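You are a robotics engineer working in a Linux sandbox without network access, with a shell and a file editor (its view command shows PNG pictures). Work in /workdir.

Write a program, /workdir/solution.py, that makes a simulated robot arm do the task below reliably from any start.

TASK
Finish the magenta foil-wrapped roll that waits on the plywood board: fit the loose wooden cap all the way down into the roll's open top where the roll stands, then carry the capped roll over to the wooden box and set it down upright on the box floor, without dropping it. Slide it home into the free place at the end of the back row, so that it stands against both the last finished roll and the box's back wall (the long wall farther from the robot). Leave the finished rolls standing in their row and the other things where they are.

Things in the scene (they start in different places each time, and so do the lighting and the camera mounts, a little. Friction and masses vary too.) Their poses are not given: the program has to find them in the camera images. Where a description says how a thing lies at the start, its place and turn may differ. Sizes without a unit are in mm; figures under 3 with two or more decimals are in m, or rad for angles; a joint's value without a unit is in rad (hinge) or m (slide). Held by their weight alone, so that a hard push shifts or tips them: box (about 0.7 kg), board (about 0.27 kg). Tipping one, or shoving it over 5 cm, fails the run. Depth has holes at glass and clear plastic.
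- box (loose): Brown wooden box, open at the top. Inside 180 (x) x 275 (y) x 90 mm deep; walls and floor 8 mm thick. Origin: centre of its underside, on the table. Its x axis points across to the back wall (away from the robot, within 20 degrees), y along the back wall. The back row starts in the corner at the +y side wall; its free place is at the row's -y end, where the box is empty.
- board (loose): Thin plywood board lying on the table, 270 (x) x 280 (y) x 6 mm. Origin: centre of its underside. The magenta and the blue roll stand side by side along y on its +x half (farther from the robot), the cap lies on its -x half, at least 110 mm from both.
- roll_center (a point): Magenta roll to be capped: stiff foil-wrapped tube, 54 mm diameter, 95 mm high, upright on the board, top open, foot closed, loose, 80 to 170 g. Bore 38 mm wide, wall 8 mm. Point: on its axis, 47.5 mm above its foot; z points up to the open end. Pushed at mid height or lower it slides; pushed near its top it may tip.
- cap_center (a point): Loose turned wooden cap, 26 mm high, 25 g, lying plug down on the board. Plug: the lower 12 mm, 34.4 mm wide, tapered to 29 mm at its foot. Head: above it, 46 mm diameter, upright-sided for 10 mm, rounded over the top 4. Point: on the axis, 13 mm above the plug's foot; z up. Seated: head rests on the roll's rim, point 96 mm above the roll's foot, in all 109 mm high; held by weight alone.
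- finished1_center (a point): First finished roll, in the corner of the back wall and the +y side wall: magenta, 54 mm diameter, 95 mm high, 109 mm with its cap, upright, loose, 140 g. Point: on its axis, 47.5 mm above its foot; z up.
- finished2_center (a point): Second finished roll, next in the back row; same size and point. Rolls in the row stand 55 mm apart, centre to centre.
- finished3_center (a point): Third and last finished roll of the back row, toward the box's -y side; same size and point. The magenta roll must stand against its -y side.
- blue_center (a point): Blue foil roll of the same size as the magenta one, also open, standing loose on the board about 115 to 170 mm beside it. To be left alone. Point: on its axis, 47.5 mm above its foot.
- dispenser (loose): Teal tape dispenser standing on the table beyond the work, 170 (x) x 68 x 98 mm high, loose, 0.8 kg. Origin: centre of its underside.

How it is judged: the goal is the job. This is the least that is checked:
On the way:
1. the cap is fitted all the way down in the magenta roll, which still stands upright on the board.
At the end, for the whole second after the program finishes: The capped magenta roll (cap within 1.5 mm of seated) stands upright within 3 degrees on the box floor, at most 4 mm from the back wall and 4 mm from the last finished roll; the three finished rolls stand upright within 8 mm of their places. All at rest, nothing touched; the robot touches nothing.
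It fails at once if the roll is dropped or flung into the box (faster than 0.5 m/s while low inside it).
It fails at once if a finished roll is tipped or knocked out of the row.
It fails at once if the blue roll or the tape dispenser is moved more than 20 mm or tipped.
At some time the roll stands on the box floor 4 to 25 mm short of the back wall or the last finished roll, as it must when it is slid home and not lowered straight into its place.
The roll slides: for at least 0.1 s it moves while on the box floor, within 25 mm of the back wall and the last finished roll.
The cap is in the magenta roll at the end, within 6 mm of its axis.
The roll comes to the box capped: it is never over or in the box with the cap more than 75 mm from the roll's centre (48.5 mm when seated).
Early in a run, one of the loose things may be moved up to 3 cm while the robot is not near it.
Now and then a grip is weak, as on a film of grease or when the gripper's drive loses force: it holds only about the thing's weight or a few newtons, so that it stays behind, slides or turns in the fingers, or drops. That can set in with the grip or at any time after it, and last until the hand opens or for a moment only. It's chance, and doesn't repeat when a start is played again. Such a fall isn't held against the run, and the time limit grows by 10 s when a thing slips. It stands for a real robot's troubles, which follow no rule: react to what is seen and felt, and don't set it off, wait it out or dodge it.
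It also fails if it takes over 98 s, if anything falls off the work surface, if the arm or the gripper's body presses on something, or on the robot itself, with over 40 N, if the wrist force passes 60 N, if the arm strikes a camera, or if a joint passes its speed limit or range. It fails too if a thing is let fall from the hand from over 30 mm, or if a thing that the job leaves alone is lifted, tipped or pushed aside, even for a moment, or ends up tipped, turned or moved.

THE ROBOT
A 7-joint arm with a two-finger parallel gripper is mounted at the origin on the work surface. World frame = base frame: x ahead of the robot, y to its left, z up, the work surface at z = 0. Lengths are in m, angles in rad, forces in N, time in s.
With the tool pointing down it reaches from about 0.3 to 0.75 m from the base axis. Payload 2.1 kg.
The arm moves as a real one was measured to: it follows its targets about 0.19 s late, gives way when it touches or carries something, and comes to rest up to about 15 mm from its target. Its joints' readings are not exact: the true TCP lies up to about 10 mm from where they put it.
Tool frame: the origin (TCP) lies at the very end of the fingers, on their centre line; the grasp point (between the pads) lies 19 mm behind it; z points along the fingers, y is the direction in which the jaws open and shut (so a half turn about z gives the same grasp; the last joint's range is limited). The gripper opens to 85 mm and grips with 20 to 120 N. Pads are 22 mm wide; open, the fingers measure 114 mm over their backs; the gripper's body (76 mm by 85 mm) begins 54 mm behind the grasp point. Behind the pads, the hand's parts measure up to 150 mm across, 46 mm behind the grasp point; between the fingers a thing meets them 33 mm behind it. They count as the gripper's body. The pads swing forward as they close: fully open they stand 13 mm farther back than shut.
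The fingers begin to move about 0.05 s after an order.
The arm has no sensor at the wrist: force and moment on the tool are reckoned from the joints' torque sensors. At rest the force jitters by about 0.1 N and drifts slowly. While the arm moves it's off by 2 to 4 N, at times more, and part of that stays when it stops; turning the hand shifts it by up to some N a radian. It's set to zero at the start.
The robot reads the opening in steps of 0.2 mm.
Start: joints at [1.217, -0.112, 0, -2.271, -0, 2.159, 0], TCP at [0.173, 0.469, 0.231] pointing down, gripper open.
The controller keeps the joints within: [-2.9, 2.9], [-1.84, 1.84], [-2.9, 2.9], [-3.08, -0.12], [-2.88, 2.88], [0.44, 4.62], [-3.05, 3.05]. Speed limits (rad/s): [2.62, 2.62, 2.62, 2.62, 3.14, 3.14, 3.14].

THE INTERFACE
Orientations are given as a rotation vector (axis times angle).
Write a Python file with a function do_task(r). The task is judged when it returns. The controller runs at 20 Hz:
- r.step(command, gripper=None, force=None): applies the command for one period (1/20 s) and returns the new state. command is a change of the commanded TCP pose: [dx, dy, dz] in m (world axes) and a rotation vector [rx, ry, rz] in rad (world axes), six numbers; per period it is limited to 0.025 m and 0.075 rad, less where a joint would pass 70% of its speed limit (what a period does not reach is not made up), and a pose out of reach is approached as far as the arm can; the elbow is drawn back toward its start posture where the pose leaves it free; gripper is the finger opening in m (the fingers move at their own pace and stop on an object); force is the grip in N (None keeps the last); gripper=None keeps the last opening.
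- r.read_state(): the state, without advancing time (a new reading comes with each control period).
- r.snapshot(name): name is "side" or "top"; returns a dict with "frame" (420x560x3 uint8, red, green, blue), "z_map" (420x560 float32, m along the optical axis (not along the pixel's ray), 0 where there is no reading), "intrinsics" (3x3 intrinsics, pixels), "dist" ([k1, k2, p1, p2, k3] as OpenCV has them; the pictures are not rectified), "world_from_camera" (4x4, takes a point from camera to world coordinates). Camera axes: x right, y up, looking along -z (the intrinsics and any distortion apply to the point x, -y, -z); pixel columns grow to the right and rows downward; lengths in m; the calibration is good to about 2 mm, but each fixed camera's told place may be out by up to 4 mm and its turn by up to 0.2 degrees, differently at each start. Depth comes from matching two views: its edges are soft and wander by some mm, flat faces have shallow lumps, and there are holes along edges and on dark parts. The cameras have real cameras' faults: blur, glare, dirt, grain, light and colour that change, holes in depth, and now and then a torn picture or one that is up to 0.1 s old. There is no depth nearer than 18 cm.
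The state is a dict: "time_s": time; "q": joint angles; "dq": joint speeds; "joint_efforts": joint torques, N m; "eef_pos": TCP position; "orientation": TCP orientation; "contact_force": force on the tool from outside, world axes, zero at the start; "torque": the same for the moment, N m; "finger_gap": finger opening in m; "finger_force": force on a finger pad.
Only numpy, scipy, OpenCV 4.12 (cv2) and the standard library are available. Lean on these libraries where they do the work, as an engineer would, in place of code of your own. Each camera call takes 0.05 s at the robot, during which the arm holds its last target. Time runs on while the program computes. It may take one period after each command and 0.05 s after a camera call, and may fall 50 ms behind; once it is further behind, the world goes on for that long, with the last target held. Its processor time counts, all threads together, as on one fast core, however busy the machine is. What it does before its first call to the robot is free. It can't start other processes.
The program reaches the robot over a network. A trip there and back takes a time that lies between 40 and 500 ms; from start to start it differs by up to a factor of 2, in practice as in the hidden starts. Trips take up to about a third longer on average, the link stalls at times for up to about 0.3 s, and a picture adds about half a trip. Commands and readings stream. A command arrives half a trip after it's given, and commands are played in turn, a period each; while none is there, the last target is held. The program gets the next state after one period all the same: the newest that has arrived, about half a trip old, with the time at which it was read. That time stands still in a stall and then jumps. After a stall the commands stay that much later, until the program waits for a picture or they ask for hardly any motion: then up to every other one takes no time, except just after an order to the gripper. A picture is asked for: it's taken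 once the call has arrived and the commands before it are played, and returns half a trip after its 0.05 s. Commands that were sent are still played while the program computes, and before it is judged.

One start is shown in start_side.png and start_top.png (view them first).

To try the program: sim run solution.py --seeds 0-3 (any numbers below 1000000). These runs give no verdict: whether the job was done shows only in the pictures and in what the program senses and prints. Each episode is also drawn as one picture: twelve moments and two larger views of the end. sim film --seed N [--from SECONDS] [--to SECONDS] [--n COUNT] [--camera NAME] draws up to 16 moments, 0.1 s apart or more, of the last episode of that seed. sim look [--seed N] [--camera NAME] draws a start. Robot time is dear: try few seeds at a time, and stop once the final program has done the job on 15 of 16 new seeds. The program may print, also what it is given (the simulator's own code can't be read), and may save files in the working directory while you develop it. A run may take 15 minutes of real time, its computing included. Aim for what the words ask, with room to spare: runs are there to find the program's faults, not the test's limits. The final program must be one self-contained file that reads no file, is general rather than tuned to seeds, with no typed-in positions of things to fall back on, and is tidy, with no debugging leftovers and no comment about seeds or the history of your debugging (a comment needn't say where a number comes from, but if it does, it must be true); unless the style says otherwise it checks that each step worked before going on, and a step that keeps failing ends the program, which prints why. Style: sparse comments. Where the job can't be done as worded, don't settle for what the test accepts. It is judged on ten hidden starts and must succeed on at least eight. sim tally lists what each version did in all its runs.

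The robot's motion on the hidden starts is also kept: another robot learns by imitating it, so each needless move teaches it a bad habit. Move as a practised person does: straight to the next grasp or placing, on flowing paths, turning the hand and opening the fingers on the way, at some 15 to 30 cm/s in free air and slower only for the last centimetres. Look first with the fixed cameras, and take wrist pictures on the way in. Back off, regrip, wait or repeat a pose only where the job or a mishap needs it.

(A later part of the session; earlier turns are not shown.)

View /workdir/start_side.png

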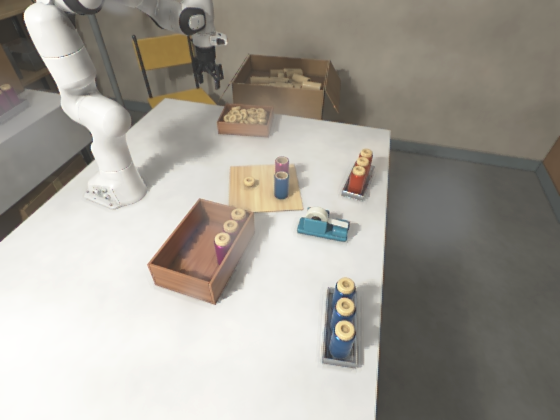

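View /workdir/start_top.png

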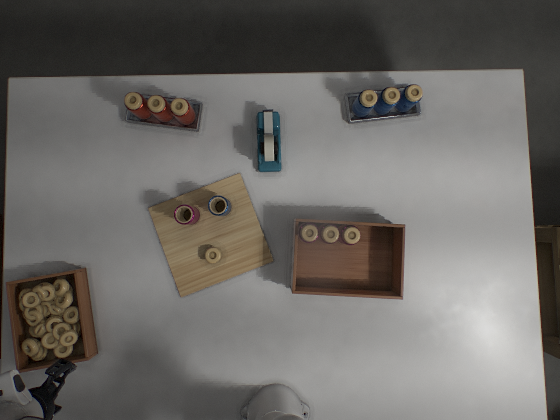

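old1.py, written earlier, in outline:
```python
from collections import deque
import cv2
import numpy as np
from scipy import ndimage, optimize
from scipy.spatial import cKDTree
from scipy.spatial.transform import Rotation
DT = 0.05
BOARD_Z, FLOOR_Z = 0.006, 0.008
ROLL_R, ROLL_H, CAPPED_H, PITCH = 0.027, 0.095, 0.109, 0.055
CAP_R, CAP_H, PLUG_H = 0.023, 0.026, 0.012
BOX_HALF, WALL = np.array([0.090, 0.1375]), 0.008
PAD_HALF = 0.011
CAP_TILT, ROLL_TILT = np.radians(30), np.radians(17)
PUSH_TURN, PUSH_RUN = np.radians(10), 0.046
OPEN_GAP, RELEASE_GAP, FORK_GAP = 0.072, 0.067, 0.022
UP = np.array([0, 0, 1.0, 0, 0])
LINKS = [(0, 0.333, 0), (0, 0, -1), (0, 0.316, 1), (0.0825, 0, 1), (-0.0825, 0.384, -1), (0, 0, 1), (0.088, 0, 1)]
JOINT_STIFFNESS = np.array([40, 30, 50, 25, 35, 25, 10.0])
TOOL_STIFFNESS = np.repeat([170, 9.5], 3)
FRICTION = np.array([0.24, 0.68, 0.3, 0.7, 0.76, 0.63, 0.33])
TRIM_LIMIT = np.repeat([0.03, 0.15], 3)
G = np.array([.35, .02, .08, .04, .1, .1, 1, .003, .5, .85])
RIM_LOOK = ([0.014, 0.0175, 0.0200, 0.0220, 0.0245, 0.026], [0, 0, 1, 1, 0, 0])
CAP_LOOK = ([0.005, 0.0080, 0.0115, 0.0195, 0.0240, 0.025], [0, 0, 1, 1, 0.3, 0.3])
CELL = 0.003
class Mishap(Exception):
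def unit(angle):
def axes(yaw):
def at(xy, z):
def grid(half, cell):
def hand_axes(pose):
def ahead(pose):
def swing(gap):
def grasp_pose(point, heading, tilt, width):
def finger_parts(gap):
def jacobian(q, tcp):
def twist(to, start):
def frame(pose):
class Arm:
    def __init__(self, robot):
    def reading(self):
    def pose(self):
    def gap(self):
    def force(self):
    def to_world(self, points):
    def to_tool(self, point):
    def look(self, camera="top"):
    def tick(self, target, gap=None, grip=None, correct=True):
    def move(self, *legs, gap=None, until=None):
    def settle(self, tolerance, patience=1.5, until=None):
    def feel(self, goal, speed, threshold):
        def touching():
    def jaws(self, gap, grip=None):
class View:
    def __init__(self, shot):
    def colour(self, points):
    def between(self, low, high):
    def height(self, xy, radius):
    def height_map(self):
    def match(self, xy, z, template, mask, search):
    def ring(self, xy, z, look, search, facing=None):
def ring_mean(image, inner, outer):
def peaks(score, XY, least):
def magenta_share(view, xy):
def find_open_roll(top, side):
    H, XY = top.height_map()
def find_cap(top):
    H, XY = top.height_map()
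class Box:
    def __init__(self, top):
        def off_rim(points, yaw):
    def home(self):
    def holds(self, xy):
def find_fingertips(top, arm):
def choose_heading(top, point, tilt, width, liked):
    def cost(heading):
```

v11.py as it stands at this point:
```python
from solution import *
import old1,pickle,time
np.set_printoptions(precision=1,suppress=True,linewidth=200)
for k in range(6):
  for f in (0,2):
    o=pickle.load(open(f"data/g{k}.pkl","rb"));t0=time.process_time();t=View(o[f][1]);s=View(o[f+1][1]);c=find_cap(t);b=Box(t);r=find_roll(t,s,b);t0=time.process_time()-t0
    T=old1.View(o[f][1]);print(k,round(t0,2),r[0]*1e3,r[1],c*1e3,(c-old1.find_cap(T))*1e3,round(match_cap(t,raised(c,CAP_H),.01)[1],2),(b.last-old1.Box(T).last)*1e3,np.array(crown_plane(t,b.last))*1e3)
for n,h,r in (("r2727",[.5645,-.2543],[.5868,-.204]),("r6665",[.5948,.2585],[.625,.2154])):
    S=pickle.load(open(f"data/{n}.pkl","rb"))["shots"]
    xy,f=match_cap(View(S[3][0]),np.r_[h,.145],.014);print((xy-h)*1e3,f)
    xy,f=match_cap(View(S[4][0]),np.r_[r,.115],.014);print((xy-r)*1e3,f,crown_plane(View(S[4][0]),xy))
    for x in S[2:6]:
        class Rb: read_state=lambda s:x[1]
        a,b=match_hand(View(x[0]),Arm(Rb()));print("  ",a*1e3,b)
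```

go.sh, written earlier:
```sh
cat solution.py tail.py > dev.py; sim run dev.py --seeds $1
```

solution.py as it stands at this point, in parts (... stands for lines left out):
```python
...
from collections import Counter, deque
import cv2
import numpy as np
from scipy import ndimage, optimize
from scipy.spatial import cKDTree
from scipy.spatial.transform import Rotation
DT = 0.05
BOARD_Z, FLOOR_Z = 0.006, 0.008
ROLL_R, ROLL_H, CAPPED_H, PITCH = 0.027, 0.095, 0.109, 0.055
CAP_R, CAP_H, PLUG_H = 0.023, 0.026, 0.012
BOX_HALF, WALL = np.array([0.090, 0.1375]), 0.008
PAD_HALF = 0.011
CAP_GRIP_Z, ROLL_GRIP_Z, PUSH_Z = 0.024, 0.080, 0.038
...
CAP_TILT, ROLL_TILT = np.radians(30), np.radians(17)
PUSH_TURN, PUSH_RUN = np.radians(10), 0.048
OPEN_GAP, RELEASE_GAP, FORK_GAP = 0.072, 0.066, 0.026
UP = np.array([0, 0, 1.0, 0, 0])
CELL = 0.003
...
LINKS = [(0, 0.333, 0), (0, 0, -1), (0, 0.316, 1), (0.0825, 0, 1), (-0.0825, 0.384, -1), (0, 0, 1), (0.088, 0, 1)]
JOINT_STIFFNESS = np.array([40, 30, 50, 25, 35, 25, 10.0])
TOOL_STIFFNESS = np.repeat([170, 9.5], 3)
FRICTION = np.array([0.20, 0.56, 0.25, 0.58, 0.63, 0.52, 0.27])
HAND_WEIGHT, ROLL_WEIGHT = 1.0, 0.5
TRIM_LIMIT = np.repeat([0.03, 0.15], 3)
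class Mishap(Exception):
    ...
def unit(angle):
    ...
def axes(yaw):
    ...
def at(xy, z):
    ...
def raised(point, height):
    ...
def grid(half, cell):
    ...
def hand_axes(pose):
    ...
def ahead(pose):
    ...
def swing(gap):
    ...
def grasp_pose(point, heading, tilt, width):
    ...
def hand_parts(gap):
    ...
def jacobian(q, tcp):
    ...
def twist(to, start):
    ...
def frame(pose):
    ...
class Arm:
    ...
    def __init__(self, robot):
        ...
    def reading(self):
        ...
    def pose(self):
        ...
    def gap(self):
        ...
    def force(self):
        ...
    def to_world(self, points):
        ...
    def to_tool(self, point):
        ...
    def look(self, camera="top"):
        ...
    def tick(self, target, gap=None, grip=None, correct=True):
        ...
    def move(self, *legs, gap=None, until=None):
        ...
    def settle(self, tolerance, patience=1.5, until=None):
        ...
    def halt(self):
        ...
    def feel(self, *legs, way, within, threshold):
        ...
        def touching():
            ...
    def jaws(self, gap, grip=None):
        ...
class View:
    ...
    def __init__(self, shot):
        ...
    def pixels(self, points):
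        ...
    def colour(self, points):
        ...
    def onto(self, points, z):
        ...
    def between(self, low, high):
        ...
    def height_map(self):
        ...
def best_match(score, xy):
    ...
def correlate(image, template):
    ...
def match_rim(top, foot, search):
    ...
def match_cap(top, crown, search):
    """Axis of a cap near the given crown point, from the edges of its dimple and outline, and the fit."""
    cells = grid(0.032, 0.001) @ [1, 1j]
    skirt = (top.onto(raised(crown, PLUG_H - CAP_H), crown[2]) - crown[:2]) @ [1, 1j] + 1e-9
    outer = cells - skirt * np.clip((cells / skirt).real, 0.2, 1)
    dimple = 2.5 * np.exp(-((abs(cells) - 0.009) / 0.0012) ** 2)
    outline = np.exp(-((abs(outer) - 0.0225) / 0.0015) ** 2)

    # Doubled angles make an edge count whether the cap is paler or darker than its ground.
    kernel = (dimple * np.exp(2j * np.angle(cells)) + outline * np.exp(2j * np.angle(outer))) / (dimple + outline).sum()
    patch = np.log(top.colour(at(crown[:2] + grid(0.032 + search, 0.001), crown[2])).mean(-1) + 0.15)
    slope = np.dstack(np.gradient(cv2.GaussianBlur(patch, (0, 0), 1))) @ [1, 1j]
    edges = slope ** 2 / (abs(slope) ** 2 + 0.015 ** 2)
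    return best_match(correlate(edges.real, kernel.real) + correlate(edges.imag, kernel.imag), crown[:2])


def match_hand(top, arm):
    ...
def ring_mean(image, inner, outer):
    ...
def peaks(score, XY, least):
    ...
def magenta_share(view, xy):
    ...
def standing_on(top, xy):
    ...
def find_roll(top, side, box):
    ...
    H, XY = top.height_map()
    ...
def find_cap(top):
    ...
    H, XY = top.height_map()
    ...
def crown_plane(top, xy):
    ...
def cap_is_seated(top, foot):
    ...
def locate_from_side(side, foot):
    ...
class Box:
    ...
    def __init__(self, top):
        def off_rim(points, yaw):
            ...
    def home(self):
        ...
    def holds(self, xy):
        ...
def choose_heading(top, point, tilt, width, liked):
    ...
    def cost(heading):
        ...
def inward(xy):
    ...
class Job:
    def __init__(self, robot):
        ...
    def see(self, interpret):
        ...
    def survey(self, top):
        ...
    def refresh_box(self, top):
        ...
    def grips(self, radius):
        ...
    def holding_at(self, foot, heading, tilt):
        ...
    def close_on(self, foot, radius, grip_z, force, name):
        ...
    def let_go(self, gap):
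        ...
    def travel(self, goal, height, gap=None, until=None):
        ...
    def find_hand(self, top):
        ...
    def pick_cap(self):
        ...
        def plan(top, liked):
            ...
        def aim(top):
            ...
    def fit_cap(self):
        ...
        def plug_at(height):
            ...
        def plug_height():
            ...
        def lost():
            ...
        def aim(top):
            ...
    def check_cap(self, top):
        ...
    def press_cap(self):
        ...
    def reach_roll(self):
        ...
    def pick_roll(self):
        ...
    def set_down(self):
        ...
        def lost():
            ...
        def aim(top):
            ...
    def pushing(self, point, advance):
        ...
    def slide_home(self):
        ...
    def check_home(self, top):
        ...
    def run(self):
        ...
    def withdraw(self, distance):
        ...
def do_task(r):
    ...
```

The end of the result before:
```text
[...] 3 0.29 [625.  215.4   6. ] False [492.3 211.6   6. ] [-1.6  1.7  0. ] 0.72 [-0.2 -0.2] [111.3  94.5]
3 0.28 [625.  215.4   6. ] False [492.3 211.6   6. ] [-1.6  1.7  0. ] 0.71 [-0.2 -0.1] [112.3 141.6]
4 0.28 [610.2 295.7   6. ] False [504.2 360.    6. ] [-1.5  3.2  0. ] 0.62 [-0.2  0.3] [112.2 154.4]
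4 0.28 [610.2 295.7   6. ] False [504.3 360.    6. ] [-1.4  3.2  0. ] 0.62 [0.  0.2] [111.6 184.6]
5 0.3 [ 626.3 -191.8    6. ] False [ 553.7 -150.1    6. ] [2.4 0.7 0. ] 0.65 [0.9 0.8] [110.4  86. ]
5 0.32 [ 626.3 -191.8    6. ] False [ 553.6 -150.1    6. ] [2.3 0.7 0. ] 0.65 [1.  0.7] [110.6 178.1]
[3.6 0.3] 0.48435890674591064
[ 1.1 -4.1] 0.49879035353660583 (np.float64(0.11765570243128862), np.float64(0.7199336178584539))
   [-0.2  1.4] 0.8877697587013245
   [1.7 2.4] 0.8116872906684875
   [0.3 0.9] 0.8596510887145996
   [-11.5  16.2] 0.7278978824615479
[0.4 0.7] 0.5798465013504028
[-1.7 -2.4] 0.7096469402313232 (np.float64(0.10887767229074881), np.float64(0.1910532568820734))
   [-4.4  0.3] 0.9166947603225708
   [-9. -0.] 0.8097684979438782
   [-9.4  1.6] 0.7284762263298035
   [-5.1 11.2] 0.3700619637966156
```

```bash
cd /workdir; cat > v12.py <<'E'
from solution import *
import old1,pickle,time
np.set_printoptions(precision=0,suppress=True,linewidth=250)
rr=np.arange(3,29);print(rr);ims=[]
for k in range(6):
    o=pickle.load(open(f"data/g{k}.pkl","rb"));T=old1.View(o[0][1]);col=[]
    for xy,z in ((old1.find_cap(T)[:2],.032),(old1.Box(T).last,.117)):
        g=grid(.032,.001);p=np.log(T.colour(at(xy+g,z)).mean(-1)+.15);c=g@[1,1j]
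        s=np.dstack(np.gradient(cv2.GaussianBlur(p,(0,0),1)))@[1,1j];e=(s**2/(abs(s)**2+.015**2)*np.exp(-2j*np.angle(c))).real
        print(np.array([e[abs(abs(c)*1e3-r)<.5].mean()*100 for r in rr]).astype(int))
        im=np.clip(T.colour(at(xy+grid(.03,.0002),z))[...,::-1]*220,0,255).astype(np.uint8).copy()
        for r in (45,115): cv2.circle(im,(150,150),r,(0,255,0))
        col.append(im)
    ims.append(np.vstack(col))
cv2.imwrite("/tmp/d.png",np.hstack(ims))
E
python3 v12.py
```

View /tmp/d.png

```text
[ 3  4  5  6  7  8  9 10 11 12 13 14 15 16 17 18 19 20 21 22 23 24 25 26 27 28]
[-20   4  27  15  19  39  82  94  95  89  69  35  32  35  19  40  76  87  85  66  36  42  52  40  24   4]
[20 15 13 -1 -4 53 81 89 89 79 47 24 22 28 32 38 68 87 92 92 90 81 63 32 38 30]
[ -3 -10  11   8  26  38  72  94  95  91  74  36  21  18  25  66  86  91  87  63  35  52  49  43  35  27]
[19 18 -8 11 49 76 85 88 85 74 54 31 27 26 22 38 67 80 83 86 83 80 62 39 38 34]
[42 61 66 51 32 36 53 75 88 86 63 32 22 36 45 47 41 69 78 77 73 56 45 37 22 18]
[-23 -20   1  18  25  53  77  91  90  85  54  19  20  27  37  58  86  92  92  89  74  58  65  40  14  16]
[22 21  9 29 37 38 65 83 82 70 51 40 34 32 23 41 77 89 92 86 76 56 30 38 29 20]
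[14 34 57 47  9 42 84 93 94 87 51 36 34 29 33 56 87 95 97 96 94 73 37 43 39 34]
[17 37 35 27 16 29 62 81 83 72 62 50 28 19 22 48 74 81 81 72 62 53 33 24 22 26]
[23 30 49 33 28 47 75 93 94 87 49 31 35 36 33 50 84 92 93 92 77 45 41 38 18 31]
[ 3 32 51 50 43 29 69 91 93 89 68 29 29 30 27 53 80 87 83 57 36 53 57 39 20  2]
[16 40 24  6 26 54 76 87 85 76 55 33 26 31 31 39 71 85 90 91 85 74 54 38 38 40]
```

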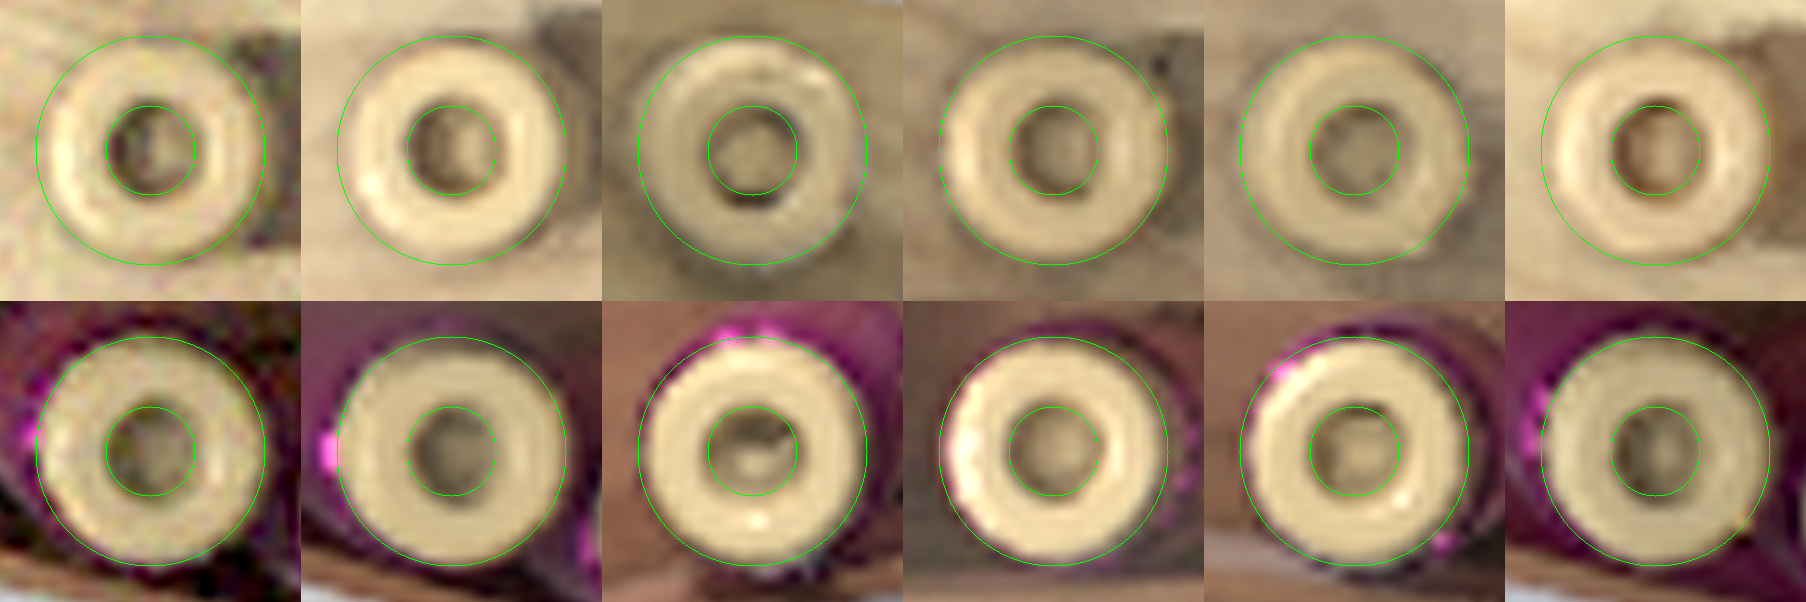

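```bash
cd /workdir; cat > ed.py <<'E'
s=open("solution.py").read()
def sub(a,b,new):
    global s
    i=s.index(a);j=s.index(b,i) if b else len(s);s=s[:i]+new+s[j:];open("solution.py","w").write(s)
def rep(a,b):
    global s
    assert a in s,a;s=s.replace(a,b);open("solution.py","w").write(s)
E
python3 - <<'E'
from ed import *
sub("    cells = grid(0.032","    slope = np.dstack",'''    cells = grid(0.026, 0.001) @ [1, 1j]
    weight = 2.5 * np.exp(-((abs(cells) - 0.0107) / 0.002) ** 2) + np.exp(-((abs(cells) - 0.021) / 0.002) ** 2)

    # Doubled angles make an edge count whether the cap is paler or darker than its ground.
    kernel = weight / weight.sum() * np.exp(2j * np.angle(cells))
    patch = np.log(top.colour(at(crown[:2] + grid(0.026 + search, 0.001), crown[2] - 0.0015)).mean(-1) + 0.15)
''')
E
python3 v11.py; sh go.sh 4-7
```

```text
0 0.36 [ 586.7 -204.3    6. ] False [ 465.2 -129.9    6. ] [-0.1  0.3  0. ] 0.81 [0.3 0.4] [112.   79.4]
0 0.32 [ 586.7 -204.3    6. ] False [ 465.2 -130.     6. ] [0.  0.4 0. ] 0.8 [0.5 0.3] [112.4 166.1]
1 0.35 [ 552.2 -212.8    6. ] False [ 487.5 -289.1    6. ] [-0.3  0.3  0. ] 0.82 [1.2 0.9] [114.   29.6]
1 0.28 [ 552.2 -212.8    6. ] False [ 487.5 -289.1    6. ] [-0.3  0.3  0. ] 0.82 [1.  0.9] [113.   65.1]
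2 0.31 [658.3 209.2   6. ] False [536.2 400.    6. ] [0.6 0.7 0. ] 0.73 [0.2 0.1] [113.8  65.8]
2 0.29 [658.3 209.2   6. ] False [536.2 400.    6. ] [0.6 0.7 0. ] 0.72 [0.1 0.1] [114.4  37.7]
3 0.28 [625.  215.4   6. ] False [493.9 210.8   6. ] [-0.1  0.9  0. ] 0.79 [-0.2 -0.7] [111.1  44.5]
3 0.26 [625.  215.4   6. ] False [493.9 210.9   6. ] [-0.   0.9  0. ] 0.79 [-0.2 -0.6] [112.1 190.7]
4 0.29 [610.2 295.7   6. ] False [505.9 358.2   6. ] [0.3 1.4 0. ] 0.76 [-0.4 -0. ] [112.2 161.2]
4 0.3 [610.2 295.7   6. ] False [506.  358.2   6. ] [0.3 1.4 0. ] 0.76 [-0.4 -0. ] [111.6 185.6]
5 0.3 [ 626.3 -191.8    6. ] False [ 551.5 -150.5    6. ] [0.2 0.4 0. ] 0.79 [0.8 0.6] [110.2  82.9]
5 0.26 [ 626.3 -191.8    6. ] False [ 551.6 -150.5    6. ] [0.3 0.3 0. ] 0.79 [0.9 0.6] [110.4 188.3]
[2.2 0.5] 0.5390370488166809
[ 5.2 -4.3] 0.3695768415927887 (np.float64(0.1156992398288515), np.float64(0.7853168899589867))
   [-0.2  1.4] 0.8877697587013245
   [1.7 2.4] 0.8116872906684875
   [0.3 0.9] 0.8596510887145996
   [-11.5  16.2] 0.7278978824615479
[1.2 0. ] 0.6341522932052612
[-1.8 -2.8] 0.76950603723526 (np.float64(0.10892127705287126), np.float64(0.1955250448903912))
   [-4.4  0.3] 0.9166947603225708
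   [-9. -0.] 0.8097684979438782
   [-9.4  1.6] 0.7284762263298035
   [-5.1 11.2] 0.3700619637966156
seed 4: ran (46.92 s, 1.35 s of it while the program computed)
  peaks (forces smoothed over 0.04 s; joint_speed as a share of its limit): {'wrist_N': 6.08, 'joint_speed': 0.65}
  printed:
    0.5s #0 box [617.9 219.1] -14.5 last [679.3 200.2]
    0.5s #0 side [-2.1 -4.1]
    0.5s #0 heading 25
    5.5s #86 match_cap [ 551.7 -150.5] d [ 0.1 -0.1] 0.79
    5.5s #86 tips [-7.5  8. ] 0.84
    5.5s #86 heading 35
    7.5s #125 settle [1.2 0.9 1. ]
    8.1s #137 jaws 43.9 41 off [-7.5  8.   0. ]
    8.1s #137 heading 65
    10.8s #184 tips [ 4.4 -0.2] 0.79
    10.8s #184 match_cap [ 608.2 -241.4] d [-0.9  1.2] 0.6
    10.8s #184 match_rim [ 626.3 -191.5] d [0.  0.3] 0.5
    12.7s #222 settle [-0.3  0.8 -0.5]
    13.9s #247 settle [-0.2  0.3  5.3]
    14.0s #248 feel True from goal [-0.3  0.3  5.3] F [0.3 0.8 1.8]
    14.4s #257 jaws 70.5 0 off [-3.1  7.7 -2.6]
    14.7s #257 tips [-0.7 -2.5] 0.83
    14.7s #257 box [618.1 219.9] -14.7 last [679.3 200.3]
    14.7s #257 match_cap [ 625.5 -193.4] d [-0.8 -1.9] 0.78
    14.7s #257 seated True [110.8  12.8]
    16.5s #290 settle [-0.8  0.  -1.7]
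    17.1s #302 jaws 52.2 73 off [-3.8  5.3 -2.6]
    20.7s #367 side [-15.7  -3.1]
    22.6s #407 feel True from goal [-1.2 -0.7 10.3] F [-0.7  3.9  1.7]
    23.0s #414 jaws 65.1 0 off [-17.3   6.4  -4.9]
    24.6s #441 match_cap [623.4 147.2] d [ 6.9 -4.2] 0.6
    24.6s #441 match_cap [679.3 200.3] d [0. 0.] 0.81
    24.8s #445 jaws 26.3 0 off [-10.4   2.1  -4.9]
    28.1s #509 settle [-1.9 -0.2  1.6]
    28.1s #509 feel False from goal [-1.9 -0.2  1.6] F [-2.7  3.6  2.6]
    29.8s #538 box [620.7 219.5] -13.7 last [682.9 201.2]
    29.8s #538 match_cap [669.3 145.6] d [-0.8 -3.2] 0.85
    29.8s #538 seated True [112.7   3.7]
    30.2s #538 box [620.2 219.3] -13.7 last [682.9 201.3]
    30.2s #538 match_cap [669.4 145.6] d [-0.7 -3.2] 0.84
    30.2s #538 seated True [114.7  12.3]
    Trying again: the roll stands short of its place.
    32.1s #562 box [621.7 218.7] -13.6 last [683.  201.4]
    32.1s #562 seated True [113.1  14.1]
    35.9s #632 settle [-5.9 -0.6 -0.4]
    35.9s #633 feel True from goal [-5.6 -0.5 -0.3] F [-2.3  4.7  0.9]
    37.8s #662 box [622.8 219.2] -12.8 last [685.9 201.5]
    37.8s #662 match_cap [672.4 146.1] d [-1.5 -2.8] 0.82
    37.8s #662 seated True [115.5  14.1]
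    38.1s #662 box [623.4 218.5] -12.8 last [685.8 201.5]
    38.1s #662 match_cap [672.4 146.1] d [-1.5 -2.8] 0.82
    38.1s #662 seated True [112.    7.4]
    Trying again: the roll stands short of its place.
    40.2s #690 box [622.8 219.2] -12.7 last [685.9 201.5]
    40.2s #690 seated True [113.5   5.2]
    43.7s #755 feel True from goal [-5.7 -0.2  0.6] F [-2.   4.7 -0.7]
    45.4s #784 box [624.8 218.7] -12.1 last [688.2 201.9]
    45.4s #784 match_cap [675.9 146.7] d [-0.9 -2.3] 0.87
    45.4s #784 seated True [111.6  10. ]
    Done: 0.4 mm off the row's line, 2.5 mm from the last finished roll.
    saved r3878
seed 5: ran (40.04 s, 0.91 s of it while the program computed)
  peaks (forces smoothed over 0.04 s; joint_speed as a share of its limit): {'wrist_N': 32.25, 'joint_speed': 0.63}
  printed:
    0.5s #0 box [488.8 -96.3] -7.4 last [ 549.7 -106.7]
    0.5s #0 side [-0.7  5.8]
    0.5s #0 heading -65
    4.7s #71 match_cap [506. 358.] d [ 0.1 -0.2] 0.74
    4.7s #71 tips [-9.3 -0.2] 0.91
    4.7s #71 heading -65
    6.6s #109 settle [-1.6  0.4 -0.9]
    7.2s #121 jaws 44.2 41 off [-9.3 -0.2  0. ]
    7.2s #121 heading -95
    10.2s #174 tips [-0.3  4.4] 0.83
    10.2s #174 match_cap [606.4 351.8] d [-2.5 -2. ] 0.47
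    10.2s #174 match_rim [632.2 291.7] d [22. -4.] 0.71
    12.9s #229 settle [-2.7  0.9 -1.9]
    14.0s #250 feel True from goal [-1.4 -1.8  8.6] F [ 2.9 -1.7  5. ]
    14.4s #258 jaws 71.1 0 off [-9.7  4.2 -4.1]
    14.6s #258 tips [1.1 1. ] 0.83
    14.6s #258 box [488.5 -95.6] -7.3 last [ 549.8 -106.7]
    14.6s #258 match_cap [631.2 290.5] d [-1.  -1.2] 0.79
    14.6s #258 seated True [111.3  14.8]
    16.8s #300 settle [-1.1 -1.2 -1.2]
    17.4s #311 jaws 52.4 73 off [-8.5  5.2 -4.1]
    21.3s #383 side [-6.9  8. ]
    23.4s #425 feel True from goal [0.1 0.8 7.4] F [ 0.9 -1.   2.1]
    23.8s #432 jaws 65.6 0 off [-14.8   7.4  -3.5]
    25.5s #460 match_cap [ 497.6 -160.4] d [2.9 0.7] 0.82
    25.5s #460 match_cap [ 549.9 -106.3] d [0.1 0.4] 0.79
    25.6s #463 jaws 27.7 0 off [-11.9   8.2  -3.5]
    28.1s #513 feel True from goal [-6.3 -1.5  0.3] F [-1.3 -1.8  1.5]
    30.0s #542 box [492.1 -95.7] -6.5 last [ 553.7 -105.3]
    30.0s #542 match_cap [ 547.6 -162.2] d [ 0.1 -3.2] 0.88
    30.0s #542 seated True [109.8  21.1]
    30.2s #542 box [492.1 -96.3] -6.4 last [ 553.7 -105.3]
    30.2s #542 match_cap [ 547.6 -162.2] d [-0.1 -3.2] 0.88
    30.2s #542 seated True [112.6  19.3]
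    Trying again: the roll stands short of its place.
    32.1s #566 box [491.6 -95.5] -6.4 last [ 553.8 -105.3]
    32.1s #566 seated True [112.3  16.6]
    36.7s #654 settle [-2.2  1.2 -0.9]
    36.7s #654 feel False from goal [-2.2  1.2 -0.9] F [-0.4 -1.8  0.9]
    38.6s #683 box [494.9 -96.3] -5.6 last [ 557.8 -104.7]
    38.6s #683 match_cap [ 552.4 -160.6] d [-0.1 -2.2] 0.88
    38.6s #683 seated True [112.9  23.6]
    Done: -0.1 mm off the row's line, 2.2 mm from the last finished roll.
    saved r2471
seed 6: ran (31.62 s, 0.55 s of it while the program computed)
  peaks (forces smoothed over 0.04 s; joint_speed as a share of its limit): {'wrist_N': 6.02, 'joint_speed': 0.59}
  printed:
    0.5s #0 box [509.8 275.3] -3.9 last [574.2 270.6]
    0.5s #0 side [0.6 8.5]
    0.5s #0 heading 65
    5.1s #77 match_cap [474.8 -51. ] d [0.1 0. ] 0.8
    5.1s #77 tips [-5.1  3.4] 0.82
    5.1s #77 heading 75
    7.6s #126 settle [ 2.2 -0.3 -1.6]
    8.2s #138 jaws 44.2 41 off [-5.1  3.4  0. ]
    8.2s #138 heading 65
    11.2s #190 tips [1.9 0.3] 0.74
    11.2s #190 match_cap [ 533.6 -220.2] d [1.1 3. ] 0.52
    11.2s #190 match_rim [ 553.2 -175.9] d [-0.  0.] 0.73
    13.1s #229 settle [-0.9  0.1 -1. ]
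    15.0s #267 settle [0.  0.2 2.4]
    15.0s #267 feel False from goal [0.  0.2 2.4] F [-1.   0.2  5. ]
    15.6s #279 jaws 71.1 0 off [-3.2  3.7  0. ]
    16.1s #279 tips [-0.9 -0.8] 0.87
    16.1s #279 box [510.1 275.8] -4.0 last [574.1 270.4]
    16.1s #279 match_cap [ 554.4 -177.2] d [ 1.2 -1.4] 0.59
    16.1s #279 seated True [111.    8.7]
    17.6s #309 settle [-0.   1.6 -1.1]
    18.3s #322 jaws 52.2 72 off [-4.1  2.8  0. ]
    22.1s #390 side [-8.   7.2]
    24.0s #427 feel True from goal [-1.8 -2.1 13.4] F [ 1.3 -3.3  1.6]
    24.3s #434 jaws 65.6 0 off [-12.7   1.6  -5.4]
    26.0s #461 match_cap [522.7 202.9] d [ 2.1 -6.6] 0.72
    26.0s #461 match_cap [574.2 270.6] d [0.1 0.3] 0.81
    28.4s #509 feel True from goal [-8.2 -0.8  1. ] F [-1.9 -2.5  3.9]
    30.1s #538 box [510.7 275.8] -3.8 last [576.  271.2]
    30.1s #538 match_cap [571.9 215.4] d [-0.4 -1.9] 0.81
    30.1s #538 seated True [114.1  11.2]
    Done: 0.3 mm off the row's line, 2.0 mm from the last finished roll.
    saved r229
seed 7: ran (49.1 s, 0.96 s of it while the program computed)
  peaks (forces smoothed over 0.04 s; joint_speed as a share of its limit): {'wrist_N': 31.75, 'joint_speed': 0.55}
  printed:
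    0.3s #0 box [ 434.4 -184.5] -9.5 last [ 496.7 -196.3]
    0.3s #0 side [-1.   8.4]
    0.3s #0 heading -65
    4.1s #63 match_cap [457.  192.5] d [ 0.1 -0.2] 0.8
    4.1s #63 tips [-10.4  -2.7] 0.88
    4.1s #63 heading -65
    5.9s #98 settle [ 0.1 -0.7 -0.7]
    6.4s #109 jaws 43.9 41 off [-10.4  -2.7   0. ]
    6.4s #109 heading -75
    9.7s #170 tips [0.2 4.5] 0.8
    9.7s #170 match_cap [558.  456.7] d [-0.7 -2.9] 0.51
    9.7s #170 match_rim [569.3 408.9] d [-4.   3.3] 0.68
    12.3s #223 settle [-0.1 -1.5 -1.2]
    13.4s #243 feel True from goal [-0.7 -0.6 15.1] F [-3.6 -1.7  4.8]
    Trying again: the plug stands on the rim.
    15.8s #280 box [ 433.9 -183.7] -9.5 last [ 496.7 -196.3]
    15.8s #280 side [-3.7  5.7]
    15.8s #280 heading -85
    18.5s #325 tips [ 0.7 -0.4] 0.77
    18.5s #325 match_cap [555.3 449.9] d [1.3 0.8] 0.53
    18.5s #325 match_rim [569.8 407. ] d [-0.  0.] 0.69
    21.2s #378 settle [-8.1 -5.9  1.9]
    21.9s #392 feel True from goal [-5.8 -5.2 15.3] F [-2.6 -1.5  2.5]
    Trying again: the plug stands on the rim.
    24.4s #433 box [ 434.4 -184.6] -9.5 last [ 496.7 -196.3]
    24.4s #433 side [-3.   8.9]
    24.4s #433 heading -65
    26.3s #464 tips [-0.5 -2.2] 0.81
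    26.3s #464 match_cap [540.3 450.3] d [-1.1 -0.9] 0.55
    26.3s #464 match_rim [569.8 407. ] d [-0. -0.] 0.68
    29.0s #517 settle [-0.4 -5.6 -0.9]
    30.1s #538 feel True from goal [-1.  -4.9  8.3] F [-2.9 -1.6  4.7]
    30.4s #546 jaws 71.4 0 off [-10.   -0.8  -4.2]
    30.7s #546 tips [0.3 2.1] 0.78
    30.7s #546 box [ 434.3 -185.1] -9.5 last [ 496.7 -196.3]
    30.7s #546 match_cap [568.9 403.6] d [-0.9 -3.4] 0.69
    30.7s #546 seated True [108.8  14.2]
    33.0s #591 settle [ 0.3 -7.3 -1. ]
    33.5s #601 jaws 51.7 73 off [-9.8  1.3 -4.2]
    38.0s #687 side [-2.8 12.1]
    40.1s #729 feel True from goal [ 0.3 -2.8  6.6] F [-0.2 -1.8  1.6]
    40.4s #735 jaws 65.6 0 off [-9.6  4.4 -3. ]
    42.0s #763 match_cap [ 430.3 -255.7] d [-8.4 -3.2] 0.86
    42.0s #763 match_cap [ 496.7 -196.3] d [ 0. -0.] 0.89
    42.3s #768 jaws 26.1 0 off [-17.9   1.3  -3. ]
    45.8s #838 settle [-1.1 -3.1  0.8]
    45.8s #838 feel False from goal [-1.1 -3.1  0.8] F [-3.8 -1.4  2.6]
    47.6s #867 box [ 446.9 -185.1] -6.4 last [ 510.6 -193.7]
    47.6s #867 match_cap [ 505.8 -250. ] d [ 1.2 -2.6] 0.9
    47.6s #867 seated True [111.6  12.2]
    Done: -1.5 mm off the row's line, 2.5 mm from the last finished roll.
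    saved r1338
seed 4 drawn, picture: /workdir/pics/film_14_4.png
seed 5 drawn, picture: /workdir/pics/film_14_5.png
seed 6 drawn, picture: /workdir/pics/film_14_6.png
seed 7 drawn, picture: /workdir/pics/film_14_7.png
4 run
```

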